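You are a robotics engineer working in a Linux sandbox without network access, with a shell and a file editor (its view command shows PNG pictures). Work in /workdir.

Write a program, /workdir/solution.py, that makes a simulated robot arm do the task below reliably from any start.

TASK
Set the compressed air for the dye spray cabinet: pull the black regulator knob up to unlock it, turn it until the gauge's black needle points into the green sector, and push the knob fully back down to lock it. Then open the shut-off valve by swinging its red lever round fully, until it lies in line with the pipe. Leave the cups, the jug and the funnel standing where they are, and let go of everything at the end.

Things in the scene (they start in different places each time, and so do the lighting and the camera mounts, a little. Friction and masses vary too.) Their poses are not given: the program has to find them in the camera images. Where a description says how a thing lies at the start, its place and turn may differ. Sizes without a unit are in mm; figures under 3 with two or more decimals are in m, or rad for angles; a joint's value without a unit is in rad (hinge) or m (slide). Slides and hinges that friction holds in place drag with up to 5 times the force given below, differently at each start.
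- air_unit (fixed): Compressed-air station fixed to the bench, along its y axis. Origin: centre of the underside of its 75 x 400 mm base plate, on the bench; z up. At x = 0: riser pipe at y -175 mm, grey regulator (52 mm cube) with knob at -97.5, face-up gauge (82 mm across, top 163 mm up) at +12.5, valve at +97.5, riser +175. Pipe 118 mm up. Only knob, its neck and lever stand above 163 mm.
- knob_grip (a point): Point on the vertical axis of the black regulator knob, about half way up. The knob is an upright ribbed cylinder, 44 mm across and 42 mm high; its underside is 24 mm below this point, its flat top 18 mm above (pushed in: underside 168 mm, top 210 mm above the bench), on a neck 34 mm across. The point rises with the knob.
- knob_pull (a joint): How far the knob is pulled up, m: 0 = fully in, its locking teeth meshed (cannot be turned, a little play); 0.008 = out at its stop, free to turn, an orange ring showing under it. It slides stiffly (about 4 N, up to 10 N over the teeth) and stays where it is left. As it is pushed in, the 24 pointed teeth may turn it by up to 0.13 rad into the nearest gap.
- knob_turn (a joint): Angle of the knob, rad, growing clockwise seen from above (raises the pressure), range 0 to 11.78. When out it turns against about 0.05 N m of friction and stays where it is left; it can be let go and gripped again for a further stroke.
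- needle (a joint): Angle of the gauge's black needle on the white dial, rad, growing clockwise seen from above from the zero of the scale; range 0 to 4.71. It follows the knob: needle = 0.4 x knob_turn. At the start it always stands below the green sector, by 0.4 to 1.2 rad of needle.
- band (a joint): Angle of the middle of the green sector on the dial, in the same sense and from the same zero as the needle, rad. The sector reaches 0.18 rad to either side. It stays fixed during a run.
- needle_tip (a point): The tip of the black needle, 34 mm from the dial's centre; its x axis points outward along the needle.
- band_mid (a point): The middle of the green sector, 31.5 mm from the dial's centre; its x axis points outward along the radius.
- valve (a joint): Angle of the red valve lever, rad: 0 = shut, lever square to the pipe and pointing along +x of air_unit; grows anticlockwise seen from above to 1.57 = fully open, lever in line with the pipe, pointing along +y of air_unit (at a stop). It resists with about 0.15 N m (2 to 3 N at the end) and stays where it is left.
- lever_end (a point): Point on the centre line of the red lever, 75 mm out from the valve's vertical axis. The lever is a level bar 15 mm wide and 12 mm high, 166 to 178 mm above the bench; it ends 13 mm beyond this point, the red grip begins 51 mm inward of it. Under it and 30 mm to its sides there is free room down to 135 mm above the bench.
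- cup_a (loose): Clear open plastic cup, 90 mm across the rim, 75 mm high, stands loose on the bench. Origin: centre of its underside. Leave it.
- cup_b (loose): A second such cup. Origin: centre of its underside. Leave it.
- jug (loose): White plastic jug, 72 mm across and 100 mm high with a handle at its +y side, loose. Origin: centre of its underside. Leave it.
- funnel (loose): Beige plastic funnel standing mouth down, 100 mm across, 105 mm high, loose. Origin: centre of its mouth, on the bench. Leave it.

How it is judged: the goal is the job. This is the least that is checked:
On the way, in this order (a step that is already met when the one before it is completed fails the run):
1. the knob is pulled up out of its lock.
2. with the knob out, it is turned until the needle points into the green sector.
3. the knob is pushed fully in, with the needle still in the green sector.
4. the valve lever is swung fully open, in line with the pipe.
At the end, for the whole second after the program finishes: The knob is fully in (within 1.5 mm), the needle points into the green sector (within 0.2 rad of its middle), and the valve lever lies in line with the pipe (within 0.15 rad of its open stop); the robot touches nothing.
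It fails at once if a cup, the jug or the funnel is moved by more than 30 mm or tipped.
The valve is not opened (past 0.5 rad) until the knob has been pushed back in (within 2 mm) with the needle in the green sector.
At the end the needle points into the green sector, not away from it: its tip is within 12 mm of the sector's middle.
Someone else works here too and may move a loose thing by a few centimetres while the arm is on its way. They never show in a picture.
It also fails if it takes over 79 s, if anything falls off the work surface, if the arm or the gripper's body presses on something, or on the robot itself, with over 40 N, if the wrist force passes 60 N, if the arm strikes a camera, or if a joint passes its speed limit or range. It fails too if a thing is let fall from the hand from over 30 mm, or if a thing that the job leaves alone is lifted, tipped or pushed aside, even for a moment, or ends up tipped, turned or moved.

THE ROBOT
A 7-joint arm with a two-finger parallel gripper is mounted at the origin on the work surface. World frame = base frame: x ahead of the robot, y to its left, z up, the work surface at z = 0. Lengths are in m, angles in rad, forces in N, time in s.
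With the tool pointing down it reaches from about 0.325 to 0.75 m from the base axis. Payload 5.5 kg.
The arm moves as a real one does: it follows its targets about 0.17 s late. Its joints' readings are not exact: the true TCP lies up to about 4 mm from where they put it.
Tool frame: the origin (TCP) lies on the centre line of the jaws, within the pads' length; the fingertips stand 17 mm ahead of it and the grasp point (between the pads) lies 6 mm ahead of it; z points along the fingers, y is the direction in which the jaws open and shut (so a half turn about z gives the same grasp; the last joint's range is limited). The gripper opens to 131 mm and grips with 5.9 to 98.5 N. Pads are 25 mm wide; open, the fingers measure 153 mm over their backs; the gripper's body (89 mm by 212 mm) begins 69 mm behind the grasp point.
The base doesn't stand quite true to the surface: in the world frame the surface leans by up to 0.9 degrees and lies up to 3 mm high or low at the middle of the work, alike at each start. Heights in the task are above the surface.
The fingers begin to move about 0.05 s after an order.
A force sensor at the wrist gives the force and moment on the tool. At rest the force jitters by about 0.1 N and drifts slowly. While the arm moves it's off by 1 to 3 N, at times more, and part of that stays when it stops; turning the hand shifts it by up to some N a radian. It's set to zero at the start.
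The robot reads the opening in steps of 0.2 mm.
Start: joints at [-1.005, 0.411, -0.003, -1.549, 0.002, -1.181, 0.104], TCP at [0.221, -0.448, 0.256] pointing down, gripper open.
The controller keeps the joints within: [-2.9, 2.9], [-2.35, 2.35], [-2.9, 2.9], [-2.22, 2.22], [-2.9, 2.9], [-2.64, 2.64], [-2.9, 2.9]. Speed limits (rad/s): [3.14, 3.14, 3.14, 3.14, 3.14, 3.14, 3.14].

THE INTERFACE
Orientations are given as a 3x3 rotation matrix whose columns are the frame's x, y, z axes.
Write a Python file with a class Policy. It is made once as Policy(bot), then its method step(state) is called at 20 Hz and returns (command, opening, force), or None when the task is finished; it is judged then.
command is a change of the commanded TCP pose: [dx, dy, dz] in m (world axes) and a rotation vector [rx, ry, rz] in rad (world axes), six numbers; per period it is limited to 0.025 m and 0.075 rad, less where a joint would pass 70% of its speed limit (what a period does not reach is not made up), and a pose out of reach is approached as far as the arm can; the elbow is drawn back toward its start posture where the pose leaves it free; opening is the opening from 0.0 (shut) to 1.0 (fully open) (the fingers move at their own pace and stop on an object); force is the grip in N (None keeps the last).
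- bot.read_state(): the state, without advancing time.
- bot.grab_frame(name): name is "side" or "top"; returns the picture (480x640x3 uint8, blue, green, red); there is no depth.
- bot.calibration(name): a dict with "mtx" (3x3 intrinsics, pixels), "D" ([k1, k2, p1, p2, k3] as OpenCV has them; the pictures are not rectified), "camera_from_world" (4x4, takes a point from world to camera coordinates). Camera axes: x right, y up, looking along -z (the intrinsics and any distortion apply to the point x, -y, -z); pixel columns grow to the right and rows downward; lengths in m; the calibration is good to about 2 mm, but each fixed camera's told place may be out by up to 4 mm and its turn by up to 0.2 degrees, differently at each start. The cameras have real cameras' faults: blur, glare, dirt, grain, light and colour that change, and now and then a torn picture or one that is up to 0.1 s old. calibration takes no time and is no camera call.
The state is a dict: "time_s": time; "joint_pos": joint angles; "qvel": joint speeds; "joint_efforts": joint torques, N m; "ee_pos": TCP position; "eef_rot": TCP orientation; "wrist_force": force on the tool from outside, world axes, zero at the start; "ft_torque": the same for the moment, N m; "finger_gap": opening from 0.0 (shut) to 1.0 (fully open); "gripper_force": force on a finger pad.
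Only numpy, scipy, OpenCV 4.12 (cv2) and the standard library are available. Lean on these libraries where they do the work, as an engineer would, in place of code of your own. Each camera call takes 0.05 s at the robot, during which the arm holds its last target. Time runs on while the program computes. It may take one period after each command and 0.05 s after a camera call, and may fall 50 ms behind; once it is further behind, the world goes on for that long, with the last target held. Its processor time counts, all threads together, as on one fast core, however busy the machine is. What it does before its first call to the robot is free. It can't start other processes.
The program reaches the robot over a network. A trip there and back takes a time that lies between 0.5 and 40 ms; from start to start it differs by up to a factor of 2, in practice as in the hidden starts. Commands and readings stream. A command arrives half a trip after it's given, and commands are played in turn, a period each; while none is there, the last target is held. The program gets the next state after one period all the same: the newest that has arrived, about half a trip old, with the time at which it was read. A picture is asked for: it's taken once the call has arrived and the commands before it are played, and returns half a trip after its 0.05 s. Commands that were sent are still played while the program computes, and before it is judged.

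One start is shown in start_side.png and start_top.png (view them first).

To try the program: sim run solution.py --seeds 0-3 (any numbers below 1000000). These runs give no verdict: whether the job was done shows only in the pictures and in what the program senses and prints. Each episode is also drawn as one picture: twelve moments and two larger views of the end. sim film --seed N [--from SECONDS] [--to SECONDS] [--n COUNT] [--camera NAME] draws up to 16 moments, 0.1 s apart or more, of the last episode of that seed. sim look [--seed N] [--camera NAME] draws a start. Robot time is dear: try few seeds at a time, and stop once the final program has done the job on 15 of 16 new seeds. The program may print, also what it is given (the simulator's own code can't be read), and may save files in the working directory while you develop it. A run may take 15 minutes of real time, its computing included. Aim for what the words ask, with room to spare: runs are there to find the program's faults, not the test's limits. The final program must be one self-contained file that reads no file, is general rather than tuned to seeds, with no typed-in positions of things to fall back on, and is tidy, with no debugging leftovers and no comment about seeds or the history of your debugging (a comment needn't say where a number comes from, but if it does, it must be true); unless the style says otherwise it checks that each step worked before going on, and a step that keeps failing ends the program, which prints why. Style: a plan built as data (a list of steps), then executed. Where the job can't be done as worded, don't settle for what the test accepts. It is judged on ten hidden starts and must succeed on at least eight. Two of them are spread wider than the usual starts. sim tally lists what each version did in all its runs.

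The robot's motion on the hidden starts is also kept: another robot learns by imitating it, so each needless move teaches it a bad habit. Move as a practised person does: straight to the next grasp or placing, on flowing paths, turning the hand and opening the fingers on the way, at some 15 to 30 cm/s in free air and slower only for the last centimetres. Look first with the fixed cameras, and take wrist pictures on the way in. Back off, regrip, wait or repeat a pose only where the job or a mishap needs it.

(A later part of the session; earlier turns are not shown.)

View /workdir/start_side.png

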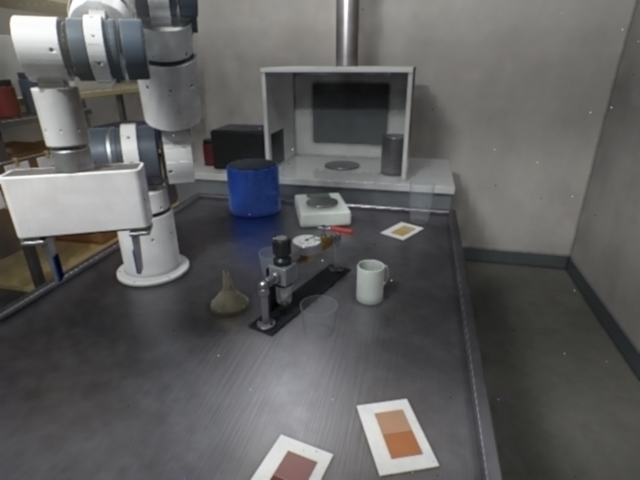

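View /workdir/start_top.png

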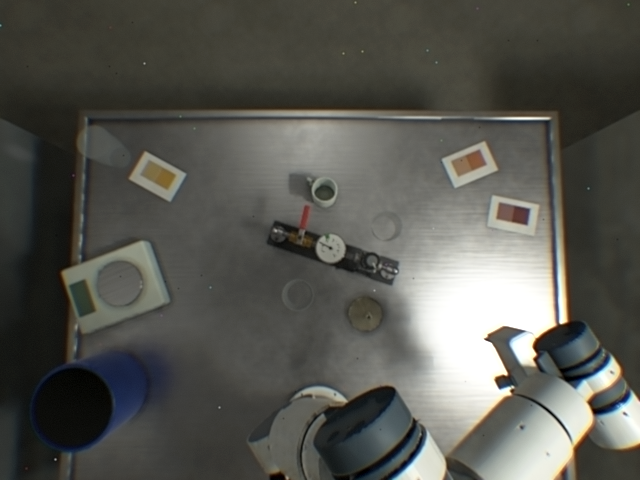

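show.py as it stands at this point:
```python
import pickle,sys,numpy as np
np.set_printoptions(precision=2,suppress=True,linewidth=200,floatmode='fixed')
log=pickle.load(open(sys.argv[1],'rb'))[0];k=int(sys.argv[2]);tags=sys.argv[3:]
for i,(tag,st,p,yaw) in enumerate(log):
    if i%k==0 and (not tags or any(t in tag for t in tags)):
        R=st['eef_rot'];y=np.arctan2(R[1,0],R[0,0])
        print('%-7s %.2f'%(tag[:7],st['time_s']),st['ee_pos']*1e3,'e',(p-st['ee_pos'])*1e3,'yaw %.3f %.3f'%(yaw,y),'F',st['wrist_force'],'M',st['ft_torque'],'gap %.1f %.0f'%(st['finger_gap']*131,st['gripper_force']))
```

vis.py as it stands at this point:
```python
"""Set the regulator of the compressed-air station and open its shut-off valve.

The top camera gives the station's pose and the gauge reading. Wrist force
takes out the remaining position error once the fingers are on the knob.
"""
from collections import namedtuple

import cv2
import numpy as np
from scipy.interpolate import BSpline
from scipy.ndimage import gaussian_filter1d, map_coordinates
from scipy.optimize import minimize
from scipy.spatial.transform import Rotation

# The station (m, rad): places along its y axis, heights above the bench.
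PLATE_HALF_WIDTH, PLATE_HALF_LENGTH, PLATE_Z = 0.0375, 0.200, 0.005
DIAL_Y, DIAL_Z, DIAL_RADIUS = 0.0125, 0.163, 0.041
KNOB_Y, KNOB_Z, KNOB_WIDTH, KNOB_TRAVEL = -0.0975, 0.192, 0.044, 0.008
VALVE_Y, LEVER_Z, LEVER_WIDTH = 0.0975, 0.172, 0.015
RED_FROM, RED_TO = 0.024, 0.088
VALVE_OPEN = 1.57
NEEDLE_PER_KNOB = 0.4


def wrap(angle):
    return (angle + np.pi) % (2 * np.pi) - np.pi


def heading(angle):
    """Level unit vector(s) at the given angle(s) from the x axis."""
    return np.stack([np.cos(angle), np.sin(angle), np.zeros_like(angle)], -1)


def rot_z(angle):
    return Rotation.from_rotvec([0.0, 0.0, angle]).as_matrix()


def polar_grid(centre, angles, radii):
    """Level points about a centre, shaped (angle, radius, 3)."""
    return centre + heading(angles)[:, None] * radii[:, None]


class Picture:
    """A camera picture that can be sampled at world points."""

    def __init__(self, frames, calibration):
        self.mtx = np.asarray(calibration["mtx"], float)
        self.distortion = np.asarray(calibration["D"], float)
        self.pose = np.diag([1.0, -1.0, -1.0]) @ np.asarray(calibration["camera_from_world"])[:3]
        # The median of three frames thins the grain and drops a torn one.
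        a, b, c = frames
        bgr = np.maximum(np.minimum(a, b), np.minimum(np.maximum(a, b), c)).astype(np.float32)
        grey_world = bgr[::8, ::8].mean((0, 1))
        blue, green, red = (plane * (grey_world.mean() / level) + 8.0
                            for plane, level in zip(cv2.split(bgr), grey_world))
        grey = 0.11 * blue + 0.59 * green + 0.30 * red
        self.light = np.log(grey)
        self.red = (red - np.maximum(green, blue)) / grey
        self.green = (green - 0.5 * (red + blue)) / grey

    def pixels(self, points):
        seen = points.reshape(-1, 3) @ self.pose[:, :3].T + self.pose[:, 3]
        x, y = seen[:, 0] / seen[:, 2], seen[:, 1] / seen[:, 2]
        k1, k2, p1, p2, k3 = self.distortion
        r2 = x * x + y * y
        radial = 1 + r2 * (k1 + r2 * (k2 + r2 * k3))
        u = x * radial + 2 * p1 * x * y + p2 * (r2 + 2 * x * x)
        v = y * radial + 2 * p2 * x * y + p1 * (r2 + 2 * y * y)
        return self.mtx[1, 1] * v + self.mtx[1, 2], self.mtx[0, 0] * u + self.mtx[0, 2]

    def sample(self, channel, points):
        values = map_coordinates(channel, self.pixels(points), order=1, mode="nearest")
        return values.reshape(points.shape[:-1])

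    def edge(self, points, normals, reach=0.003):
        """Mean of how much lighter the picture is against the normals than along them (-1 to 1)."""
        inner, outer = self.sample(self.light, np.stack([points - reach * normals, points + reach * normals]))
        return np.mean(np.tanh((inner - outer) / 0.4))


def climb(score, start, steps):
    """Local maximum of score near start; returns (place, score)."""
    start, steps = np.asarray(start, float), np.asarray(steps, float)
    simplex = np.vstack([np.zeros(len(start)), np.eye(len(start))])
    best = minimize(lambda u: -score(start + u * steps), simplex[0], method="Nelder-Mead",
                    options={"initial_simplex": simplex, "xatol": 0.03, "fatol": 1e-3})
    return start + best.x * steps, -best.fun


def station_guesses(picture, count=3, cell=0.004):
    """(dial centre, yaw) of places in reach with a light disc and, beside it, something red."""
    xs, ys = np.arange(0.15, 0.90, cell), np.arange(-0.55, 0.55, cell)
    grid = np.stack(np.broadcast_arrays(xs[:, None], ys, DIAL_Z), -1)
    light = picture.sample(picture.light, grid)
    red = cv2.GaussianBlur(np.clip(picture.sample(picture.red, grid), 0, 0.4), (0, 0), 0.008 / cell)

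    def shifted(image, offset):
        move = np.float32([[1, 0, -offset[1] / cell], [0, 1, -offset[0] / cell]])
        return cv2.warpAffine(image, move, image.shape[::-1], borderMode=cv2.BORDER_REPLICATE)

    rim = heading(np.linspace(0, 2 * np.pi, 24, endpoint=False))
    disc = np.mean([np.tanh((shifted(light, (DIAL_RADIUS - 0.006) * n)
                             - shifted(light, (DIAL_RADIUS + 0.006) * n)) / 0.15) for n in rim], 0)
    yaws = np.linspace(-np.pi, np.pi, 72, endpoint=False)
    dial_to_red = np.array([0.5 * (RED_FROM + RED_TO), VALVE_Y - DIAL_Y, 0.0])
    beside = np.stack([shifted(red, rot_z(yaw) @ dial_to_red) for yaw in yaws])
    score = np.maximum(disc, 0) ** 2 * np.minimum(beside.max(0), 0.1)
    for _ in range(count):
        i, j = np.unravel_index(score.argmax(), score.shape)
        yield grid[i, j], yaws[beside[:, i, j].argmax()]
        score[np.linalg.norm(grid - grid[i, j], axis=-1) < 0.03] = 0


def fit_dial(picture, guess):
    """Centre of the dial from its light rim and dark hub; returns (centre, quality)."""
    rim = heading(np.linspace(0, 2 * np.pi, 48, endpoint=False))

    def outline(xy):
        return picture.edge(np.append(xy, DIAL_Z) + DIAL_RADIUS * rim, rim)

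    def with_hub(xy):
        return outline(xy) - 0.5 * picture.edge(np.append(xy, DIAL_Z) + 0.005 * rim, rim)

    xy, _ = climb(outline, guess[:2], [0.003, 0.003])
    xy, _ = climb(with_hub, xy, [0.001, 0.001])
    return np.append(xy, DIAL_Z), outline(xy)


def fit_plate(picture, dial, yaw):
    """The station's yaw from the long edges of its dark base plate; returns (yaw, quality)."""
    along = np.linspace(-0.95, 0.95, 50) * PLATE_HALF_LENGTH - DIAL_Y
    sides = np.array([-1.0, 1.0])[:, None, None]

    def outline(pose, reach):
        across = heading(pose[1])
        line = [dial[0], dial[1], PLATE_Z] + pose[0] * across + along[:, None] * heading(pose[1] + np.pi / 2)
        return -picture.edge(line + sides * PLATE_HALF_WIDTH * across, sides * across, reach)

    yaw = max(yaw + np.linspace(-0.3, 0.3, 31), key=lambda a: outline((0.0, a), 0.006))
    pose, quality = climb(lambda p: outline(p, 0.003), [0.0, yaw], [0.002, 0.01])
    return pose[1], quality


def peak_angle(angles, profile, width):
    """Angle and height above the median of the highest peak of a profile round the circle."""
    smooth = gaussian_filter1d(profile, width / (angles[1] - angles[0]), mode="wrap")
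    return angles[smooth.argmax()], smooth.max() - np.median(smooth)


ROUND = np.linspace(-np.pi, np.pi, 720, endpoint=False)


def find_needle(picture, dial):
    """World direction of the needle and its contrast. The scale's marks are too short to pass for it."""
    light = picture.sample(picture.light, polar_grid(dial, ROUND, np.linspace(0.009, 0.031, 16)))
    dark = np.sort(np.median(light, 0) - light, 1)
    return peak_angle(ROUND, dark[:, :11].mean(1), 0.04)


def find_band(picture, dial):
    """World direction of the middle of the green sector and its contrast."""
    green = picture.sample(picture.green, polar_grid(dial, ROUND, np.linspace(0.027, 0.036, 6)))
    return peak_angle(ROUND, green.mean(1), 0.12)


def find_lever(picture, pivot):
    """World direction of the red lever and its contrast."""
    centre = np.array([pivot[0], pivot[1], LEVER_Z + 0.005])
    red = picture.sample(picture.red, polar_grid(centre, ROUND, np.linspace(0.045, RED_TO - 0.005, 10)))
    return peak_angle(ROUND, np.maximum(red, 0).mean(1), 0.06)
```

```bash
cd /workdir; cat > ctl.py <<'E'


def ramp(u):
    u = np.clip(u, 0.0, 1.0)
    return u * u * (3 - 2 * u)


def progress(duration, speed_up, slow_down):
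    """Share of a move done after each period, with smooth ramps at both ends."""
    t = (np.arange(max(int(np.ceil(duration / PERIOD)), 2)) + 0.5) * PERIOD
    done = np.cumsum(ramp(t / speed_up) * ramp((t[-1] + 0.5 * PERIOD - t) / slow_down))
    return done / done[-1]


def beyond(vector, slack):
    """What is left of a vector once its length is cut by slack."""
    length = np.linalg.norm(vector)
    return vector * max(0.0, 1 - slack / max(length, 1e-9))


class StepFailed(Exception):
    pass


def require(condition, reason):
    if not condition:
        raise StepFailed(reason)


class Hand:
    """The downward-pointing gripper. Its moves are generators that yield one command a period."""

    def __init__(self, state):
        self.state = state
        self.target = np.array(state["ee_pos"], float)
        self.rotation = np.array(state["eef_rot"], float)
        self.yaw = np.arctan2(self.rotation[1, 0], self.rotation[0, 0])
        self.width, self.grip_force = state["finger_gap"] * MAX_OPENING, LIGHT_GRIP
        self.tare()

    @property
    def position(self):
        return np.array(self.state["ee_pos"], float)

    @property
    def gap(self):
        return self.state["finger_gap"] * MAX_OPENING

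    @property
    def force(self):
        return self.state["wrist_force"] - self.zero_force

    @property
    def twist(self):
        return self.state["ft_torque"][2] - self.zero_twist

    def tare(self):
        self.zero_force = np.array(self.state["wrist_force"], float)
        self.zero_twist = self.state["ft_torque"][2]

    def command(self, target, yaw):
        rotation = rot_z(yaw) @ np.diag([1.0, -1.0, -1.0])
        change = np.append(target - self.target, Rotation.from_matrix(rotation @ self.rotation.T).as_rotvec())
        self.target, self.yaw, self.rotation = np.array(target, float), yaw, rotation
        return change, min(self.width / MAX_OPENING, 1.0), self.grip_force

    def give(self, axes):
        """This period's shift that yields to the wrist force along the given axes (rows)."""
        return GIVE * PERIOD * beyond(axes @ self.force, FORCE_SLACK) @ axes

    def travel(self, goal, yaw, width):
        """Arch over the station to a goal, turning the hand and setting the fingers on the way."""
        start, start_yaw = self.target, self.yaw
        over = [[*p[:2], max(p[2], ARCH_Z)] for p in (start, start, goal, goal)]
        if np.linalg.norm((goal - start)[:2]) < 0.015:
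            over = np.linspace(start, goal, 6)[1:5]
        curve = BSpline([0] * 6 + [1] * 6, np.vstack([start, over, goal]), 5)
        u = np.linspace(0, 1, 200)
        length = np.append(0, np.cumsum(np.linalg.norm(np.diff(curve(u), axis=0), axis=1)))
        duration = max(length[-1] / TRAVEL_SPEED + 0.55, abs(yaw - start_yaw) / TURN_SPEED + 0.55)
        along, turned = progress(duration, 0.4, 0.7), progress(duration - 0.2, 0.35, 0.35)
        self.tare()
        for i, share in enumerate(along):
            require(np.linalg.norm(self.force) < BUMP_FORCE, "the hand ran into something")
            if width > self.width or self.position[2] > CLEAR_Z:
                self.width = width
            yield self.command(curve(np.interp(share * length[-1], length, u)),
                               start_yaw + (yaw - start_yaw) * turned[min(i, len(turned) - 1)])
        for _ in range(30):
            require(np.linalg.norm(self.force) < BUMP_FORCE, "the hand ran into something")
            if np.linalg.norm(self.position - goal) < 0.004:
                return
            yield self.command(goal, yaw)
        raise StepFailed("the hand did not arrive")

    def grasp(self, size, force):
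        """Close on a fixed thing, letting it draw the hand onto its middle."""
        self.width, self.grip_force = 0.0, force
        held = 0
        for i in range(40):
            if i <= 2:
                self.tare()
            yield self.command(self.target + self.give(LEVEL), self.yaw)
            closed = self.state["gripper_force"] > 0.6 * force and self.gap < size + 0.003
            held = held + 1 if closed else 0
            if held >= 2 and np.linalg.norm(self.force[:2]) < 10.0:
                break
        require(abs(self.gap - size) < 0.004, f"the fingers closed to {self.gap * 1000:.0f} mm")

    def release(self, width):
        """Open the fingers and take up the lead that the target has over the loaded arm."""
        self.width = width
        lead = self.target - self.position
        for _ in range(3):
            yield self.command(self.target - lead / 3, self.yaw)
        for _ in range(20):
            if self.gap > width - 0.015:
                return
            yield self.command(self.target, self.yaw)


class Job:
    """What is known about the station, and the actions of the plan."""

    def __init__(self, bot, hand):
        self.bot, self.hand = bot, hand
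        self.home = hand.target.copy(), hand.yaw
        self.dial = self.knob = self.pivot = None
        self.yaw = self.band = self.lever = self.shortfall = None
        self.knob_grip = KNOB_GRIP
        self.knob_locked = True

    def look(self):
        return Picture([self.bot.grab_frame("top") for _ in range(3)], self.bot.calibration("top"))

    def survey(self):
        picture = self.look()
        fits = []
        for guess, yaw in station_guesses(picture):
            dial, dial_quality = fit_dial(picture, guess)
            yaw, plate_quality = fit_plate(picture, dial, yaw)
            fits.append((dial_quality + plate_quality, dial, wrap(yaw)))
        quality, self.dial, self.yaw = max(fits, key=lambda fit: fit[0])
        require(quality > 0.6, "the station is not to be seen")
        pipe = heading(self.yaw + np.pi / 2)
        self.knob = self.dial + (KNOB_Y - DIAL_Y) * pipe + (KNOB_Z - DIAL_Z) * UP
        self.pivot = self.dial + (VALVE_Y - DIAL_Y) * pipe + (LEVER_Z - DIAL_Z) * UP
        needle, needle_contrast = find_needle(picture, self.dial)
        self.band, band_contrast = find_band(picture, self.dial)
        lever, lever_contrast = find_lever(picture, self.pivot)
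        require(needle_contrast > 0.06 and band_contrast > 0.02, "the gauge cannot be read")
        require(lever_contrast > 0.08, "the lever is not to be seen")
        self.shortfall = wrap(needle - self.band)
        self.lever = self.yaw + wrap(lever - self.yaw)
        print(f"station at ({self.dial[0]:.3f}, {self.dial[1]:.3f}), yaw {self.yaw:.2f}; "
              f"needle {self.shortfall:.2f} rad below the green")
        yield from ()

    def knob_turn(self):
        """The clockwise turn still needed, in whole teeth so that the lock meshes again."""
        return TOOTH * np.round(self.shortfall / NEEDLE_PER_KNOB / TOOTH)

    def lever_yaw(self):
        """Of the two hand yaws that fit the lever, the one that keeps the wrist nearer mid-range."""
        mid_range = np.arctan2(self.pivot[1], self.pivot[0]) - VALVE_OPEN / 2
        return mid_range + wrap(2 * (self.lever - mid_range)) / 2

    def reach_knob(self):
        # The knob is round, so the hand's turn towards the lever is shared between both journeys.
        turn = self.knob_turn()
        yaw = self.hand.yaw + 0.62 * (self.lever_yaw() + turn - self.hand.yaw)
        bearing = np.arctan2(self.knob[1], self.knob[0])
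        yaw = np.clip(yaw, bearing - WRIST_RANGE + max(turn, 0), bearing + WRIST_RANGE + min(turn, 0))
        yield from self.hand.travel(self.knob + GRASP_AHEAD * UP, yaw, KNOB_OPENING)

    def grip_knob(self):
        yield from self.hand.grasp(KNOB_WIDTH, self.knob_grip)

    def slide_knob(self, sense, stroke_known):
        """Slide the knob up (+1) or down (-1), slowing down, until its stop is felt; returns the stroke."""
        hand = self.hand
        start, drags = hand.position[2], []
        for _ in range(120):
            stroke, load = sense * (hand.position[2] - start), -sense * hand.force[2]
            if 0.002 < stroke < KNOB_TRAVEL - 0.0015:
                drags.append(load)
            at_end = stroke > KNOB_TRAVEL - 0.001
            if at_end and drags and load > np.median(drags) + STOP_RISE:
                return stroke
            if load > SLIDE_FORCE_LIMIT:
                require(at_end or not stroke_known, f"the knob jammed after {stroke * 1000:.1f} mm")
                return stroke
            if stroke > KNOB_TRAVEL + 0.003:
                self.knob_grip = min(1.5 * self.knob_grip, 70.0)
                raise StepFailed("the fingers slipped on the knob")
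            speed = np.clip(2.0 * (KNOB_TRAVEL - stroke), 0.003, 0.014)
            speed *= np.clip((SLIDE_FORCE_LIMIT - load) / 20.0, 0.2, 1.0)
            meshing = TWIST_GIVE * PERIOD * beyond(hand.twist, TWIST_SLACK)
            yield hand.command(hand.target + hand.give(LEVEL) + sense * speed * PERIOD * UP, hand.yaw + meshing)
        raise StepFailed("the knob's stop was not felt")

    def pull_knob(self):
        was_locked, self.knob_locked = self.knob_locked, False
        stroke = yield from self.slide_knob(+1, was_locked)
        print(f"knob pulled up {stroke * 1000:.1f} mm")

    def turn_knob(self):
        hand, turn = self.hand, self.knob_turn()
        start_yaw = hand.yaw
        shares = progress(abs(turn) / KNOB_SPEED + 0.4, 0.4, 0.4)
        for share in np.append(shares, [1.0] * 3):
            require(abs(hand.twist) < TWIST_LIMIT, "the knob does not turn")
            require(np.linalg.norm(hand.force) < FORCE_LIMIT, "the knob binds")
            lift = GIVE * PERIOD * beyond(hand.force[2], 10.0) * UP
            yield hand.command(hand.target + hand.give(LEVEL) + lift, start_yaw - share * turn)
        require(abs(hand.gap - KNOB_WIDTH) < 0.004, "the knob slipped out of the fingers")
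        self.shortfall -= NEEDLE_PER_KNOB * turn

    def push_knob(self):
        stroke = yield from self.slide_knob(-1, True)
        self.knob_locked = True
        print(f"knob pushed in {stroke * 1000:.1f} mm")

    def release_knob(self):
        yield from self.hand.release(KNOB_OPENING)

    def reach_lever(self):
        radii = np.linspace(LEVER_GRIP_RADIUS, 0.045, 10)
        places = self.pivot + radii[:, None] * heading(self.lever)
        in_reach = np.linalg.norm(places[:, :2], axis=1) < REACH
        place = places[in_reach.argmax() if in_reach.any() else -1]
        yield from self.hand.travel(place + GRASP_AHEAD * UP, self.lever_yaw(), LEVER_OPENING)

    def grip_lever(self):
        yield from self.hand.grasp(LEVER_WIDTH, LEVER_GRIP)

    def check_gauge(self):
        picture = self.look()
        needle, contrast = find_needle(picture, self.dial)
        print('view', contrast, fit_dial(picture, self.dial), find_band(picture, self.dial), self.band)
        print(f"needle {wrap(needle - self.band):+.2f} rad from the middle of the green; expected {self.shortfall:.2f}")
        yield from ()

    def swing_lever(self):
        hand = self.hand
        start_yaw = hand.yaw
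        radius = np.linalg.norm((hand.position - self.pivot)[:2])
        sweep = self.yaw + VALVE_OPEN - self.lever
        shares = progress(sweep / SWING_SPEED + 0.5, 0.35, 0.65)
        swung, drags = 0.0, []
        for i in range(len(shares) + 60):
            lever = self.lever + wrap(np.arctan2(hand.state["eef_rot"][1, 0], hand.state["eef_rot"][0, 0]) - start_yaw)
            load = hand.force @ heading(lever - np.pi / 2)
            left = self.yaw + VALVE_OPEN - lever
            if 0.2 < left < 0.8:
                drags.append(load)
            if left < 0.12 and load > np.median(drags or [0.0]) + STOP_RISE:
                break
            require(left > -0.2, "the valve's stop was not felt")
            require(np.linalg.norm(hand.force) < FORCE_LIMIT, "the lever binds")
            ahead = max(swung + CREEP_SPEED * PERIOD, (sweep - 0.04) * shares[min(i, len(shares) - 1)])
            arc = radius * (heading(self.lever + ahead) - heading(self.lever + swung))
            swung = ahead
            yield hand.command(hand.target + arc + hand.give(np.array([heading(lever), UP])), start_yaw + swung)
        else:
            raise StepFailed("the valve's stop was not reached")
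        print(f"lever at its stop, {-left:+.2f} rad from the line of the pipe")

    def leave_lever(self):
        yield from self.hand.release(LEVER_OPENING)
        yield from self.hand.travel(self.hand.target + 0.06 * UP, self.hand.yaw, LEVER_OPENING)


Step = namedtuple("Step", "name action")

PLAN = [
    Step("survey", Job.survey),
    Step("reach the knob", Job.reach_knob),
    Step("grip the knob", Job.grip_knob),
    Step("pull the knob", Job.pull_knob),
    Step("turn the knob", Job.turn_knob),
    Step("push the knob", Job.push_knob),
    Step("release the knob", Job.release_knob),
    Step("reach the lever", Job.reach_lever),
    Step("check the gauge", Job.check_gauge),
    Step("grip the lever", Job.grip_lever),
    Step("swing the lever", Job.swing_lever),
    Step("leave the lever", Job.leave_lever),
    Step("check the gauge", Job.check_gauge),
]


class Policy:
    def __init__(self, bot):
        self.bot = bot
        self.hand = self.commands = self.current = None

    def step(self, state):
        if self.hand is None:
            self.hand = Hand(state)
            self.commands = self.execute(Job(self.bot, self.hand))
        self.hand.state = state
        return next(self.commands, None)

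    def execute(self, job):
        for self.current in PLAN:
            try:
                yield from self.current.action(job)
            except StepFailed as e:
                print("FAILED", self.current.name, e)
                return
E
cat > consts.py <<'E'
TOOTH = 2 * np.pi / 24

# The robot.
PERIOD = 0.05
MAX_OPENING, GRASP_AHEAD = 0.131, 0.006
REACH = 0.74
WRIST_RANGE = 2.4  # hand yaw used to either side of the arm's bearing

# Motion (m, rad, s).
TRAVEL_SPEED, TURN_SPEED = 0.28, 1.35
KNOB_SPEED, SWING_SPEED, CREEP_SPEED = 1.1, 1.2, 0.10
ARCH_Z, CLEAR_Z = 0.275, 0.240  # TCP heights: of the arch's guide points; fingertips above the knob
KNOB_OPENING, LEVER_OPENING = 0.085, 0.050
LEVER_GRIP_RADIUS = 0.073

# Contact (N, N m).
LIGHT_GRIP, KNOB_GRIP, LEVER_GRIP = 10.0, 30.0, 25.0
GIVE, FORCE_SLACK = 0.0005, 2.0  # the hand yields at GIVE m/s per N beyond the slack
TWIST_GIVE, TWIST_SLACK = 0.5, 0.1  # and about the vertical at TWIST_GIVE rad/s per N m
STOP_RISE = 6.0  # rise over the sliding drag that tells of an end stop
BUMP_FORCE, SLIDE_FORCE_LIMIT, FORCE_LIMIT, TWIST_LIMIT = 15.0, 38.0, 48.0, 1.0

UP = np.array([0.0, 0.0, 1.0])
LEVEL = np.eye(3)[:2]
E
python3 - <<'E'
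v=open('vis.py').read().replace('NEEDLE_PER_KNOB = 0.4\n','NEEDLE_PER_KNOB = 0.4\n'+open('consts.py').read())
open('solution.py','w').write(v+open('ctl.py').read())
E
cat > logtail.py <<'E'

import pickle,time
_P=Policy
class _Bot:
    def __init__(s,b): s.b=b;s.frames=[]
    def grab_frame(s,n):
        f=s.b.grab_frame(n);s.frames.append(f);return f
    def __getattr__(s,n): return getattr(s.b,n)
class Policy(_P):
    def __init__(s,b): super().__init__(_Bot(b));s.log=[]
    def step(s,st):
        c=super().step(st)
        s.log.append((s.current.name,st,s.hand.target.copy(),s.hand.yaw))
        if c is None:
            n='data/r%d.pkl'%time.time_ns();print(n);pickle.dump((s.log,s.bot.frames,s.bot.calibration('top')),open(n,'wb'))
        return c
E
cat solution.py logtail.py > dev.py; sim run dev.py --seeds 0-2 | tee out.txt; python3 show.py $(grep -o 'data/r.*pkl' out.txt|head -1) 2
```

```text
seed 0: ran (16.42 s, 0.11 s of it while the program computed)
  peaks (forces smoothed over 0.04 s; joint_speed as a share of its limit): {'wrist_N': 25.04, 'joint_speed': 0.32}
  printed:
    station at (0.595, 0.031), yaw -0.34; needle 0.76 rad below the green
    knob pulled up 8.2 mm
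    knob pushed in 8.3 mm
    view 0.2753655 (array([0.59547342, 0.03137708, 0.163     ]), np.float32(0.59943265)) (np.float64(0.2967059728390362), np.float32(0.05611019)) 0.2967059728390362
    needle +0.05 rad from the middle of the green; expected 0.03
    lever at its stop, +0.09 rad from the line of the pipe
    view 0.31666064 (array([0.59520323, 0.03143323, 0.163     ]), np.float32(0.59310776)) (np.float64(0.2967059728390362), np.float32(0.053173374)) 0.2967059728390362
    needle +0.05 rad from the middle of the green; expected 0.03
    data/r1799213755994563371.pkl
seed 1: ran (7.11 s, 0.08 s of it while the program computed)
  peaks (forces smoothed over 0.04 s; joint_speed as a share of its limit): {'wrist_N': 43.76, 'joint_speed': 0.25}
  printed:
    station at (0.507, -0.079), yaw 0.09; needle 0.82 rad below the green
    FAILED pull the knob the knob jammed after 6.8 mm
    data/r1799213747273150073.pkl
seed 2: ran (16.65 s, 0.1 s of it while the program computed)
  peaks (forces smoothed over 0.04 s; joint_speed as a share of its limit): {'wrist_N': 21.04, 'joint_speed': 0.32}
  printed:
    station at (0.615, -0.117), yaw -0.23; needle 0.80 rad below the green
    knob pulled up 8.1 mm
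    knob pushed in 8.3 mm
    view 0.3807342 (array([ 0.61452144, -0.11759747,  0.163     ]), np.float32(0.5694855)) (np.float64(0.5235987755982991), np.float32(0.11936388)) 0.5323254218582707
    needle -0.03 rad from the middle of the green; expected -0.03
    lever at its stop, +0.09 rad from the line of the pipe
    view 0.35240492 (array([ 0.61363521, -0.11656808,  0.163     ]), np.float32(0.66158533)) (np.float64(0.5235987755982991), np.float32(0.15180641)) 0.5323254218582707
    needle -0.03 rad from the middle of the green; expected -0.03
    data/r1799213754329197860.pkl
seed 0 drawn, picture: /workdir/pics/film_16_0.png
seed 1 drawn, picture: /workdir/pics/film_16_1.png
seed 2 drawn, picture: /workdir/pics/film_16_2.png
3 run
reach t 0.00 [ 222.01 -447.98  255.24] e [0.00 0.00 0.15] yaw -1.112 -1.112 F [0.00 0.00 0.00] M [-0.00 -0.00 -0.01] gap 131.1 0
reach t 0.38 [ 221.99 -448.07  255.33] e [0.43 0.54 4.44] yaw -1.094 -1.112 F [-0.21 -0.16  0.17] M [-0.01  0.03 -0.01] gap 127.2 0
reach t 0.47 [ 222.08 -448.14  255.70] e [ 8.14  9.34 10.29] yaw -1.044 -1.112 F [ 0.07 -0.37 -0.98] M [-0.02 -0.01 -0.01] gap 107.3 0
reach t 0.57 [ 221.00 -447.26  259.47] e [24.39 25.41  9.58] yaw -0.966 -1.097 F [-1.46 -0.16 -1.07] M [-0.07  0.10 -0.01] gap 88.7 0
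reach t 0.68 [ 228.06 -442.63  266.34] e [35.48 41.05  4.40] yaw -0.882 -1.053 F [-1.98 -1.75  1.01] M [-0.21  0.08  0.00] gap 85.5 0
reach t 0.78 [ 243.66 -426.81  270.09] e [38.15 45.65  1.62] yaw -0.798 -0.981 F [-1.79 -0.13  0.56] M [-0.02  0.06 -0.01] gap 85.1 0
reach t 0.88 [ 260.89 -406.90  272.39] e [39.19 46.15 -0.11] yaw -0.715 -0.900 F [-0.61 -0.17 -0.31] M [-0.02  0.03  0.02] gap 85.1 0
reach t 0.97 [ 278.31 -386.19  273.94] e [40.06 45.88 -1.35] yaw -0.631 -0.818 F [-1.51 -0.12 -0.35] M [ 0.03  0.03 -0.00] gap 85.1 0
reach t 1.07 [ 296.62 -365.95  274.82] e [40.03 46.06 -2.13] yaw -0.547 -0.734 F [-0.83  0.77  0.20] M [ 0.02  0.03 -0.01] gap 85.1 0
reach t 1.18 [ 314.81 -345.53  275.32] e [40.12 46.07 -2.69] yaw -0.463 -0.650 F [-0.52 -0.68 -0.08] M [ 0.01  0.02 -0.01] gap 85.1 0
reach t 1.27 [ 333.01 -325.10  275.54] e [40.20 46.07 -3.16] yaw -0.380 -0.567 F [-1.19 -0.15  0.07] M [-0.01  0.01  0.01] gap 85.1 0
reach t 1.38 [ 351.20 -304.69  275.56] e [40.29 46.08 -3.62] yaw -0.296 -0.483 F [-0.83  0.87 -0.90] M [-0.00  0.03  0.00] gap 85.1 0
reach t 1.48 [ 369.40 -284.25  275.38] e [40.37 46.06 -4.08] yaw -0.212 -0.399 F [-0.97  0.09  0.10] M [0.01 0.04 0.02] gap 85.1 0
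reach t 1.57 [ 387.68 -263.86  275.05] e [40.36 46.09 -4.64] yaw -0.129 -0.316 F [-0.98  0.01 -0.14] M [-0.01  0.02  0.01] gap 85.1 0
reach t 1.68 [ 404.82 -242.96  275.01] e [41.49 45.60 -5.79] yaw -0.045 -0.232 F [-1.24 -0.62 -0.16] M [0.00 0.03 0.01] gap 85.1 0
reach t 1.77 [ 423.34 -222.73  275.36] e [41.22 45.76 -7.72] yaw 0.039 -0.148 F [-1.11  0.62  0.05] M [ 0.00  0.02 -0.00] gap 85.1 0
reach t 1.88 [ 441.47 -202.38  274.36] e [41.31 45.77 -8.86] yaw 0.123 -0.064 F [-0.97 -0.39  0.04] M [0.00 0.02 0.00] gap 85.1 0
reach t 1.98 [ 459.64 -182.00  272.78] e [ 41.32  45.70 -10.26] yaw 0.206 0.020 F [-1.17 -1.05  0.07] M [0.01 0.05 0.01] gap 85.1 0
reach t 2.08 [ 477.83 -161.68  270.76] e [ 41.17  45.55 -12.60] yaw 0.290 0.104 F [-1.21 -0.53 -0.18] M [-0.00  0.06 -0.01] gap 85.1 0
reach t 2.17 [ 496.01 -141.41  267.95] e [ 40.32  44.64 -16.73] yaw 0.374 0.187 F [-2.16 -0.45  0.17] M [0.02 0.05 0.00] gap 85.1 0
reach t 2.27 [ 514.12 -121.29  263.78] e [ 36.21  40.16 -24.14] yaw 0.457 0.271 F [-0.70  0.10  0.65] M [0.02 0.07 0.02] gap 85.1 0
reach t 2.38 [ 530.77 -101.94  257.08] e [ 26.22  28.26 -33.72] yaw 0.523 0.356 F [-1.33 -0.57  0.58] M [ 0.03 -0.04  0.01] gap 85.1 0
reach t 2.48 [544.07 -85.80 245.93] e [ 14.17  13.50 -36.12] yaw 0.557 0.438 F [-0.80  0.37  0.37] M [ 0.09 -0.06  0.01] gap 85.1 0
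reach t 2.58 [553.19 -76.20 231.95] e [  5.15   4.03 -30.16] yaw 0.562 0.502 F [-1.25 -0.27 -0.32] M [0.06 0.00 0.02] gap 84.9 0
reach t 2.67 [558.77 -70.44 219.66] e [ -0.42  -1.73 -21.17] yaw 0.562 0.543 F [-0.29  0.17 -0.36] M [ 0.07 -0.03  0.04] gap 84.9 0
reach t 2.77 [558.44 -69.71 208.59] e [ -0.09  -2.46 -10.59] yaw 0.562 0.558 F [-0.92 -0.36 -1.52] M [0.05 0.03 0.02] gap 84.9 0
reach t 2.88 [557.73 -72.73 202.74] e [ 0.62  0.56 -4.74] yaw 0.562 0.560 F [-1.32 -1.30 -0.79] M [-0.01  0.05  0.02] gap 84.9 0
grip th 2.98 [557.14 -74.00 200.18] e [ 1.21  1.83 -2.18] yaw 0.562 0.563 F [-1.11 -1.24  0.01] M [-0.03  0.03  0.02] gap 84.9 0
grip th 3.08 [555.39 -73.12 198.18] e [ 2.96  0.95 -0.18] yaw 0.562 0.563 F [-1.43 -0.46 -0.44] M [0.01 0.07 0.01] gap 72.3 0
grip th 3.17 [556.01 -72.97 198.07] e [ 2.34  0.80 -0.07] yaw 0.562 0.563 F [-1.19 -0.95 -0.34] M [-0.01  0.02  0.03] gap 50.0 0
pull th 3.27 [556.87 -74.05 198.29] e [1.54 1.78 0.41] yaw 0.562 0.561 F [-0.49 -4.79  0.57] M [-0.92 -0.11  0.03] gap 43.6 30
pull th 3.38 [556.91 -74.03 198.30] e [1.49 1.66 1.80] yaw 0.562 0.561 F [-2.02 -5.73 -0.76] M [-1.06  0.24  0.04] gap 43.6 30
pull th 3.48 [556.95 -74.03 198.35] e [1.40 1.47 3.15] yaw 0.562 0.561 F [-2.74 -6.84 -5.52] M [-1.36  0.48  0.04] gap 43.6 30
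pull th 3.58 [556.89 -74.05 198.51] e [1.48 1.27 4.39] yaw 0.562 0.561 F [ -0.18  -7.73 -13.70] M [-1.61 -0.23  0.05] gap 43.6 30
pull th 3.67 [556.88 -74.05 199.73] e [1.51 1.06 4.53] yaw 0.562 0.561 F [ -0.50  -7.12 -13.27] M [-1.51 -0.16  0.04] gap 43.6 30
pull th 3.77 [556.87 -74.07 201.11] e [1.53 0.88 4.25] yaw 0.562 0.561 F [ -0.67  -6.84 -13.02] M [-1.41 -0.09  0.04] gap 43.6 30
pull th 3.88 [556.86 -74.09 202.39] e [1.56 0.73 3.81] yaw 0.562 0.561 F [ -0.66  -6.46 -12.98] M [-1.30 -0.07  0.05] gap 43.6 30
pull th 3.98 [556.84 -74.10 203.49] e [1.58 0.58 3.33] yaw 0.562 0.561 F [ -0.92  -6.03 -12.86] M [-1.22 -0.03  0.02] gap 43.6 30
pull th 4.08 [556.84 -74.12 204.38] e [1.59 0.48 2.86] yaw 0.562 0.561 F [ -0.92  -5.54 -12.85] M [-1.15 -0.07  0.03] gap 43.6 30
pull th 4.17 [556.85 -74.12 205.53] e [1.57 0.36 2.01] yaw 0.562 0.561 F [ -1.45  -5.39 -12.84] M [-1.10  0.09  0.03] gap 43.6 30
pull th 4.28 [556.84 -74.11 206.47] e [1.57 0.23 1.37] yaw 0.562 0.561 F [ -1.52  -5.57 -16.43] M [-1.15  0.18  0.05] gap 43.6 30
turn th 4.38 [556.82 -74.13 206.52] e [1.61 0.10 1.18] yaw 0.561 0.561 F [ -0.26  -6.07 -21.20] M [-1.30 -0.16  0.02] gap 43.6 30
turn th 4.47 [556.81 -74.14 206.55] e [ 1.65 -0.04  0.51] yaw 0.544 0.561 F [  0.13  -5.85 -23.00] M [-1.32 -0.28  0.03] gap 43.6 30
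turn th 4.58 [556.82 -74.16 206.53] e [ 1.66 -0.14 -0.05] yaw 0.490 0.559 F [ -0.62  -5.48 -20.49] M [-1.17 -0.11  0.06] gap 43.6 30
turn th 4.67 [556.84 -74.16 206.50] e [ 1.63 -0.24 -0.45] yaw 0.400 0.539 F [ -2.13  -4.52 -17.89] M [-0.88  0.22  0.06] gap 43.6 30
turn th 4.78 [556.82 -74.09 206.47] e [ 1.60 -0.36 -0.66] yaw 0.293 0.489 F [ -3.91  -3.74 -13.42] M [-0.56  0.62  0.09] gap 43.6 30
turn th 4.88 [556.79 -73.96 206.43] e [ 1.56 -0.53 -0.68] yaw 0.185 0.410 F [-4.72 -2.78 -9.79] M [-0.32  0.88  0.08] gap 43.6 30
turn th 4.97 [556.74 -73.80 206.40] e [ 1.50 -0.72 -0.65] yaw 0.077 0.313 F [-5.57 -2.04 -7.23] M [-0.14  1.10  0.09] gap 43.6 30
turn th 5.08 [556.71 -73.58 206.38] e [ 1.40 -0.95 -0.63] yaw -0.031 0.210 F [-5.81 -1.69 -6.20] M [0.03 1.16 0.09] gap 43.6 30
turn th 5.17 [556.70 -73.38 206.38] e [ 1.23 -1.16 -0.63] yaw -0.139 0.103 F [-6.35 -1.73 -5.38] M [0.11 1.19 0.09] gap 43.6 30
turn th 5.28 [556.69 -73.18 206.37] e [ 1.12 -1.35 -0.62] yaw -0.246 -0.004 F [-5.78 -0.88 -5.05] M [0.22 1.09 0.09] gap 43.6 30
turn th 5.38 [556.72 -72.98 206.37] e [ 0.97 -1.53 -0.62] yaw -0.354 -0.111 F [-5.51  0.32 -4.79] M [0.35 1.02 0.08] gap 43.6 30
turn th 5.47 [556.78 -72.78 206.37] e [ 0.80 -1.69 -0.62] yaw -0.462 -0.219 F [-5.23  0.28 -4.71] M [0.41 0.90 0.09] gap 43.6 30
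turn th 5.58 [556.86 -72.58 206.38] e [ 0.62 -1.86 -0.63] yaw -0.570 -0.326 F [-4.81  0.62 -4.82] M [0.47 0.78 0.09] gap 43.6 30
turn th 5.67 [556.95 -72.39 206.36] e [ 0.46 -2.01 -0.61] yaw -0.678 -0.434 F [-3.61  0.70 -4.66] M [0.51 0.64 0.09] gap 43.6 30
turn th 5.78 [557.09 -72.24 206.39] e [ 0.29 -2.14 -0.64] yaw -0.785 -0.542 F [-3.65  0.53 -4.93] M [0.53 0.50 0.10] gap 43.6 30
turn th 5.88 [557.23 -72.06 206.38] e [ 0.13 -2.29 -0.63] yaw -0.893 -0.649 F [-2.94  0.55 -5.01] M [0.56 0.37 0.08] gap 43.6 30
turn th 5.97 [557.39 -71.93 206.37] e [-0.04 -2.41 -0.62] yaw -1.001 -0.757 F [-2.56  0.87 -5.09] M [0.58 0.21 0.08] gap 43.6 30
turn th 6.08 [557.57 -71.81 206.37] e [-0.25 -2.49 -0.62] yaw -1.108 -0.865 F [-2.33  1.62 -5.58] M [0.58 0.05 0.09] gap 43.6 30
turn th 6.17 [557.79 -71.72 206.38] e [-0.47 -2.56 -0.63] yaw -1.199 -0.972 F [-2.03  1.05 -5.31] M [ 0.57 -0.09  0.09] gap 43.6 30
turn th 6.28 [557.97 -71.65 206.38] e [-0.66 -2.61 -0.63] yaw -1.252 -1.076 F [-1.73  1.18 -5.94] M [ 0.53 -0.22  0.05] gap 43.6 30
turn th 6.38 [558.15 -71.62 206.38] e [-0.83 -2.64 -0.63] yaw -1.270 -1.163 F [-0.51  1.19 -6.10] M [ 0.52 -0.35  0.07] gap 43.6 30
turn th 6.47 [558.27 -71.61 206.38] e [-0.96 -2.63 -0.63] yaw -1.271 -1.221 F [-1.05  1.50 -5.35] M [ 0.49 -0.38  0.05] gap 43.6 30
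turn th 6.58 [558.33 -71.60 206.38] e [-1.01 -2.63 -0.63] yaw -1.271 -1.251 F [-0.66  1.27 -6.19] M [ 0.54 -0.49  0.05] gap 43.6 30
push th 6.67 [558.38 -71.67 206.37] e [-1.05 -2.50 -2.03] yaw -1.271 -1.265 F [-0.72  3.21 -5.07] M [ 0.96 -0.43  0.06] gap 43.6 30
push th 6.78 [558.50 -71.80 206.15] e [-1.25 -2.06 -3.21] yaw -1.271 -1.268 F [-3.72  7.42 11.48] M [2.01 0.30 0.04] gap 43.6 30
push th 6.88 [558.47 -71.75 205.17] e [-1.21 -1.81 -3.60] yaw -1.271 -1.269 F [-0.34  6.95 11.33] M [ 1.88 -0.60  0.05] gap 43.6 30
push th 6.97 [558.47 -71.73 204.13] e [-1.20 -1.51 -3.77] yaw -1.271 -1.270 F [-0.72  6.92 11.66] M [ 1.83 -0.48  0.05] gap 43.6 30
push th 7.08 [558.47 -71.71 202.86] e [-1.18 -1.26 -3.46] yaw -1.271 -1.270 F [-0.63  6.21 11.64] M [ 1.67 -0.53  0.05] gap 43.6 30
push th 7.17 [558.46 -71.69 201.67] e [-1.17 -1.04 -2.98] yaw -1.271 -1.270 F [-0.73  5.93 11.43] M [ 1.55 -0.53  0.04] gap 43.6 30
push th 7.28 [558.48 -71.65 200.70] e [-1.15 -0.86 -2.52] yaw -1.271 -1.270 F [-0.29  5.21 11.18] M [ 1.41 -0.56  0.06] gap 43.6 30
push th 7.38 [558.47 -71.64 199.98] e [-1.11 -0.67 -2.14] yaw -1.271 -1.271 F [ 0.01  4.69 11.55] M [ 1.31 -0.52  0.05] gap 43.6 30
push th 7.47 [558.46 -71.62 199.48] e [-1.08 -0.51 -1.95] yaw -1.271 -1.271 F [-0.46  4.37 12.10] M [ 1.24 -0.47  0.02] gap 43.6 30
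push th 7.58 [558.47 -71.60 199.16] e [-1.07 -0.37 -1.92] yaw -1.271 -1.271 F [-0.51  4.14 12.26] M [ 1.17 -0.48  0.01] gap 43.6 30
push th 7.67 [558.47 -71.58 198.85] e [-1.06 -0.24 -1.92] yaw -1.271 -1.271 F [-0.72  3.83 12.58] M [ 1.11 -0.43 -0.00] gap 43.6 30
push th 7.78 [558.46 -71.57 198.59] e [-1.04 -0.11 -1.96] yaw -1.271 -1.271 F [-0.69  3.69 12.79] M [ 1.06 -0.44 -0.00] gap 43.6 30
push th 7.88 [558.47 -71.56 198.33] e [-1.03  0.01 -2.00] yaw -1.271 -1.272 F [-0.68  3.60 12.77] M [ 1.00 -0.41  0.00] gap 43.6 30
push th 7.97 [558.48 -71.55 198.11] e [-1.04  0.11 -2.08] yaw -1.271 -1.272 F [-1.29  3.26 14.55] M [ 0.98 -0.31 -0.02] gap 43.6 30
push th 8.07 [558.48 -71.54 198.09] e [-1.05  0.23 -2.36] yaw -1.271 -1.272 F [-1.44  3.69 16.64] M [ 1.01 -0.17 -0.03] gap 43.6 30
release 8.18 [558.49 -71.54 198.06] e [-0.36  0.08 -0.76] yaw -1.271 -1.272 F [-2.06  3.74 18.77] M [ 1.04 -0.04 -0.02] gap 43.6 30
release 8.28 [556.39 -71.80 195.35] e [2.09 0.26 2.72] yaw -1.271 -1.273 F [-0.18  0.10 -1.11] M [ 0.02  0.02 -0.01] gap 56.5 0
reach t 8.38 [557.50 -71.79 196.46] e [0.98 0.26 1.76] yaw -1.270 -1.272 F [ 0.35 -0.15 -0.28] M [ 0.00 -0.05  0.01] gap 77.8 0
reach t 8.47 [558.20 -72.00 197.77] e [0.28 0.46 4.80] yaw -1.252 -1.272 F [-0.02 -0.16  0.50] M [ 0.00  0.01 -0.00] gap 84.0 0
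reach t 8.57 [558.33 -72.11 198.66] e [ 0.33  0.79 17.34] yaw -1.201 -1.270 F [ 0.21 -0.23 -0.73] M [-0.02 -0.01 -0.01] gap 84.9 0
reach t 8.68 [556.07 -71.97 202.22] e [ 5.19  3.80 35.78] yaw -1.121 -1.249 F [ 0.33 -0.39 -1.22] M [ 0.00 -0.03 -0.02] gap 84.9 0
reach t 8.78 [554.26 -71.49 213.12] e [18.55 17.30 43.69] yaw -1.035 -1.203 F [ 0.94 -0.35 -1.51] M [-0.00  0.03  0.00] gap 84.9 0
reach t 8.88 [558.56 -68.74 233.03] e [30.46 34.16 32.06] yaw -0.950 -1.137 F [-1.47 -1.31 -0.97] M [-0.11  0.10  0.00] gap 85.1 0
reach t 8.97 [569.74 -57.79 251.62] e [36.21 43.73 16.98] yaw -0.864 -1.058 F [-0.69 -1.24  1.96] M [0.00 0.06 0.01] gap 85.1 0
reach t 9.07 [584.53 -42.76 265.41] e [38.51 49.38  4.20] yaw -0.779 -0.977 F [-0.94 -1.55  2.03] M [-0.10  0.06  0.00] gap 72.3 0
reach t 9.18 [601.07 -23.18 271.68] e [39.05 50.47 -3.06] yaw -0.693 -0.891 F [-0.52 -0.19  0.38] M [ 0.01  0.04 -0.00] gap 53.9 0
reach t 9.28 [617.68  -2.73 273.20] e [39.40 50.55 -7.91] yaw -0.608 -0.805 F [-0.35  0.04  0.77] M [ 0.02  0.03 -0.00] gap 50.5 0
reach t 9.38 [634.80  17.73 272.66] e [ 38.71  49.97 -14.64] yaw -0.522 -0.719 F [-0.69 -0.11  0.60] M [0.00 0.03 0.01] gap 50.0 0
reach t 9.47 [652.04  38.16 269.82] e [ 35.11  46.06 -26.73] yaw -0.437 -0.633 F [-0.43 -0.46  1.08] M [0.02 0.01 0.01] gap 50.0 0
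reach t 9.57 [668.79  58.04 262.81] e [ 24.54  33.67 -40.99] yaw -0.352 -0.547 F [0.20 0.21 0.82] M [0.06 0.02 0.01] gap 50.0 0
reach t 9.68 [681.58  75.02 248.24] e [ 13.18  18.42 -45.25] yaw -0.284 -0.460 F [1.28 0.49 1.89] M [ 0.14 -0.13  0.01] gap 50.0 0
reach t 9.78 [688.08  84.68 228.49] e [  6.90   9.02 -38.93] yaw -0.250 -0.379 F [-0.86  0.94 -1.04] M [0.10 0.03 0.00] gap 50.0 0
reach t 9.88 [693.02  87.53 212.45] e [  1.98   6.20 -30.73] yaw -0.244 -0.316 F [-0.61  0.29  0.19] M [ 0.04 -0.04  0.02] gap 50.0 0
reach t 9.97 [693.78  89.33 198.38] e [  1.22   4.39 -19.89] yaw -0.244 -0.277 F [-2.06 -0.06 -0.82] M [-0.02  0.03  0.01] gap 50.0 0
reach t 10.07 [694.52  92.72 188.59] e [  0.48   1.01 -10.59] yaw -0.244 -0.256 F [-0.86  0.78 -0.49] M [ 0.05 -0.00  0.03] gap 50.0 0
reach t 10.18 [694.44  93.16 182.83] e [ 0.56  0.57 -4.83] yaw -0.244 -0.248 F [-0.85  0.31 -0.49] M [0.04 0.04 0.00] gap 50.0 0
grip th 10.45 [694.40  92.97 179.27] e [ 0.59  0.75 -1.27] yaw -0.244 -0.245 F [-0.99  0.13 -0.20] M [0.03 0.04 0.02] gap 50.0 0
grip th 10.55 [694.22  93.04 178.87] e [ 0.78  0.69 -0.87] yaw -0.244 -0.245 F [-0.74  0.02  0.09] M [0.02 0.02 0.02] gap 37.2 0
grip th 10.65 [693.84  93.23 178.29] e [ 1.16  0.50 -0.29] yaw -0.244 -0.245 F [-0.98  1.05  1.91] M [ 1.07 -0.35 -0.04] gap 15.0 4
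swing t 10.75 [693.86  93.33 178.23] e [ 1.24  0.75 -0.19] yaw -0.239 -0.246 F [0.72 1.15 3.87] M [ 0.37 -0.36 -0.21] gap 15.0 25
swing t 10.85 [693.84  93.31 178.17] e [1.65 2.09 0.01] yaw -0.220 -0.245 F [2.69 1.08 5.56] M [ 0.38 -0.78 -0.27] gap 15.0 25
swing t 10.95 [693.87  93.34 178.16] e [2.60 6.94 0.21] yaw -0.151 -0.240 F [0.30 0.01 6.07] M [ 0.16 -0.19 -0.47] gap 15.0 25
swing t 11.05 [694.12  94.28 178.11] e [ 3.07 13.65  0.48] yaw -0.044 -0.219 F [-1.69  1.84  7.25] M [ 0.55  0.34 -0.70] gap 15.0 25
swing t 11.15 [694.83  97.49 178.14] e [ 2.24 18.68  0.61] yaw 0.070 -0.163 F [-1.13  2.50  5.11] M [ 0.78 -0.05 -0.85] gap 15.2 26
swing t 11.25 [695.80 104.58 178.17] e [ 0.25 19.75  0.70] yaw 0.185 -0.069 F [0.96 2.48 4.70] M [ 0.58 -0.43 -0.78] gap 15.2 26
swing t 11.35 [696.12 112.45 178.15] e [-2.04 19.88  0.81] yaw 0.299 0.037 F [-1.50  1.91  4.16] M [ 0.49 -0.02 -0.75] gap 15.2 26
swing t 11.45 [695.62 120.40 177.88] e [-4.51 19.63  1.36] yaw 0.413 0.147 F [-4.39  1.67 10.64] M [ 0.51  0.74 -0.80] gap 15.2 26
swing t 11.55 [694.36 127.83 177.51] e [-7.10 19.51  2.65] yaw 0.528 0.260 F [-2.95  2.37 21.97] M [ 0.70  0.56 -0.82] gap 15.4 26
swing t 11.65 [691.94 136.02 177.64] e [-9.10 18.23  3.31] yaw 0.642 0.374 F [ 2.06  3.54 17.12] M [ 0.94 -0.59 -0.81] gap 15.2 26
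swing t 11.75 [688.55 144.00 177.74] e [-10.81  16.64   3.74] yaw 0.757 0.489 F [ 4.04  3.32 11.34] M [ 1.11 -1.12 -0.76] gap 15.2 26
swing t 11.85 [684.24 151.56 177.79] e [-12.24  14.88   4.02] yaw 0.871 0.604 F [4.62 4.43 7.34] M [ 1.27 -1.46 -0.70] gap 15.2 25
swing t 11.95 [679.12 158.53 177.81] e [-12.99  12.76   4.15] yaw 0.978 0.719 F [6.58 5.12 3.27] M [ 1.41 -1.64 -0.66] gap 15.2 25
swing t 12.05 [673.31 164.77 177.81] e [-12.38  10.07   4.20] yaw 1.066 0.833 F [5.17 6.26 0.64] M [ 1.50 -1.64 -0.60] gap 15.2 25
swing t 12.15 [667.33 169.93 177.79] e [-10.29   7.26   4.18] yaw 1.130 0.938 F [ 5.61  6.08 -1.02] M [ 1.59 -1.60 -0.57] gap 15.2 25
swing t 12.25 [662.03 173.64 177.77] e [-7.30  4.95  4.12] yaw 1.168 1.028 F [ 3.89  7.96 -2.58] M [ 1.86 -1.34 -0.58] gap 15.2 25
swing t 12.35 [657.94 176.09 177.77] e [-4.10  3.24  3.96] yaw 1.183 1.097 F [ 2.50  7.66 -3.97] M [ 1.91 -0.94 -0.64] gap 15.2 25
swing t 12.45 [654.54 177.94 177.67] e [-1.32  1.73  3.97] yaw 1.193 1.144 F [-0.41  1.01 -2.66] M [ 0.46 -0.58 -0.53] gap 15.0 25
swing t 12.55 [652.84 178.75 177.69] e [-0.28  1.20  3.87] yaw 1.203 1.170 F [ 0.21  0.68 -4.44] M [ 0.38 -0.59 -0.53] gap 15.2 25
swing t 12.65 [651.60 179.25 177.93] e [0.31 1.02 3.21] yaw 1.213 1.186 F [  1.37   1.00 -12.20] M [ 0.51 -0.86 -0.45] gap 15.0 25
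swing t 12.75 [650.58 179.66 178.16] e [0.68 0.93 2.17] yaw 1.223 1.199 F [  1.92   0.88 -19.50] M [ 0.55 -1.12 -0.39] gap 15.0 25
swing t 12.85 [649.79 179.97 178.28] e [0.83 0.96 0.99] yaw 1.233 1.211 F [  2.60   0.98 -23.60] M [ 0.55 -1.21 -0.37] gap 15.0 25
swing t 12.95 [649.17 180.19 178.32] e [ 0.80  1.05 -0.20] yaw 1.243 1.221 F [  2.20   0.67 -24.85] M [ 0.53 -1.06 -0.39] gap 15.0 25
swing t 13.05 [648.70 180.39 178.30] e [ 0.60  1.14 -1.29] yaw 1.253 1.230 F [  1.26   0.44 -23.47] M [ 0.50 -0.76 -0.47] gap 15.0 25
swing t 13.15 [648.38 180.52 178.23] e [ 0.25  1.25 -2.21] yaw 1.263 1.239 F [ -0.18   0.07 -20.75] M [ 0.38 -0.27 -0.58] gap 15.2 25
swing t 13.25 [648.01 180.67 178.08] e [-0.07  1.31 -2.82] yaw 1.273 1.249 F [ -2.02  -0.06 -15.77] M [ 0.29  0.16 -0.66] gap 15.2 25
swing t 13.35 [647.67 180.80 177.94] e [-0.44  1.34 -3.20] yaw 1.283 1.259 F [ -3.40  -0.46 -10.68] M [ 0.18  0.57 -0.74] gap 15.2 26
swing t 13.45 [647.29 180.96 177.80] e [-0.77  1.32 -3.33] yaw 1.293 1.269 F [-5.04 -0.32 -5.66] M [ 0.06  0.91 -0.82] gap 15.4 26
swing t 13.55 [647.19 181.03 177.70] e [-1.38  1.40 -3.31] yaw 1.303 1.279 F [-4.38 -0.89 -2.13] M [-0.06  0.87 -0.90] gap 15.4 26
swing t 13.65 [647.18 181.10 177.64] e [-2.06  1.51 -3.26] yaw 1.313 1.289 F [-2.79 -1.57  0.47] M [-0.20  0.52 -0.91] gap 15.6 27
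swing t 13.75 [647.13 181.10 177.58] e [-2.72  1.65 -3.16] yaw 1.323 1.299 F [-0.35 -2.40  2.68] M [-0.35 -0.07 -0.93] gap 15.8 27
swing t 13.85 [647.05 181.05 177.51] e [-3.35  1.82 -3.00] yaw 1.333 1.309 F [ 3.11 -3.19  4.04] M [-0.54 -0.82 -0.96] gap 16.0 27
leave t 13.95 [646.96 180.96 177.45] e [-1.06  0.65 -0.96] yaw 1.333 1.319 F [ 5.99 -3.95  4.83] M [-0.73 -1.60 -0.92] gap 16.3 27
leave t 14.05 [644.00 182.63 175.87] e [ 3.00 -1.64  1.62] yaw 1.333 1.334 F [-1.59 -0.68 -0.87] M [0.03 0.07 0.02] gap 29.1 0
leave t 14.15 [643.47 182.68 177.32] e [ 3.53 -1.70  1.38] yaw 1.333 1.338 F [-1.43 -0.59  0.31] M [0.03 0.07 0.01] gap 46.4 0
leave t 14.25 [645.49 180.82 178.58] e [1.51 0.17 7.44] yaw 1.333 1.335 F [-0.85 -1.77  0.25] M [-0.04  0.02 -0.00] gap 49.6 0
leave t 14.35 [645.19 180.36 179.50] e [ 1.81  0.62 20.49] yaw 1.333 1.334 F [-1.12 -1.62 -0.72] M [-0.02  0.04  0.02] gap 50.0 0
leave t 14.45 [644.86 180.48 184.20] e [ 2.14  0.50 31.47] yaw 1.333 1.334 F [-1.12 -1.52 -0.35] M [-0.01  0.04  0.01] gap 50.0 0
leave t 14.55 [643.99 179.76 193.15] e [ 3.01  1.23 34.24] yaw 1.333 1.333 F [-1.41 -1.40 -1.78] M [-0.00  0.08  0.02] gap 50.0 0
leave t 14.65 [645.86 178.33 209.45] e [ 1.15  2.65 24.80] yaw 1.333 1.331 F [-1.06 -1.80  0.72] M [-0.01 -0.01  0.03] gap 50.0 0
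leave t 14.75 [646.29 177.29 222.08] e [ 0.71  3.69 14.99] yaw 1.333 1.329 F [-1.27 -1.96  0.48] M [-0.04  0.04  0.01] gap 50.0 0
leave t 14.85 [646.44 177.72 230.72] e [0.56 3.27 6.77] yaw 1.333 1.329 F [-1.22 -1.90  0.42] M [-0.05  0.04  0.02] gap 50.0 0
check t 14.95 [646.09 179.43 234.90] e [0.91 1.55 2.59] yaw 1.333 1.331 F [-1.32 -1.58  0.17] M [-0.01  0.05  0.01] gap 50.0 0
```

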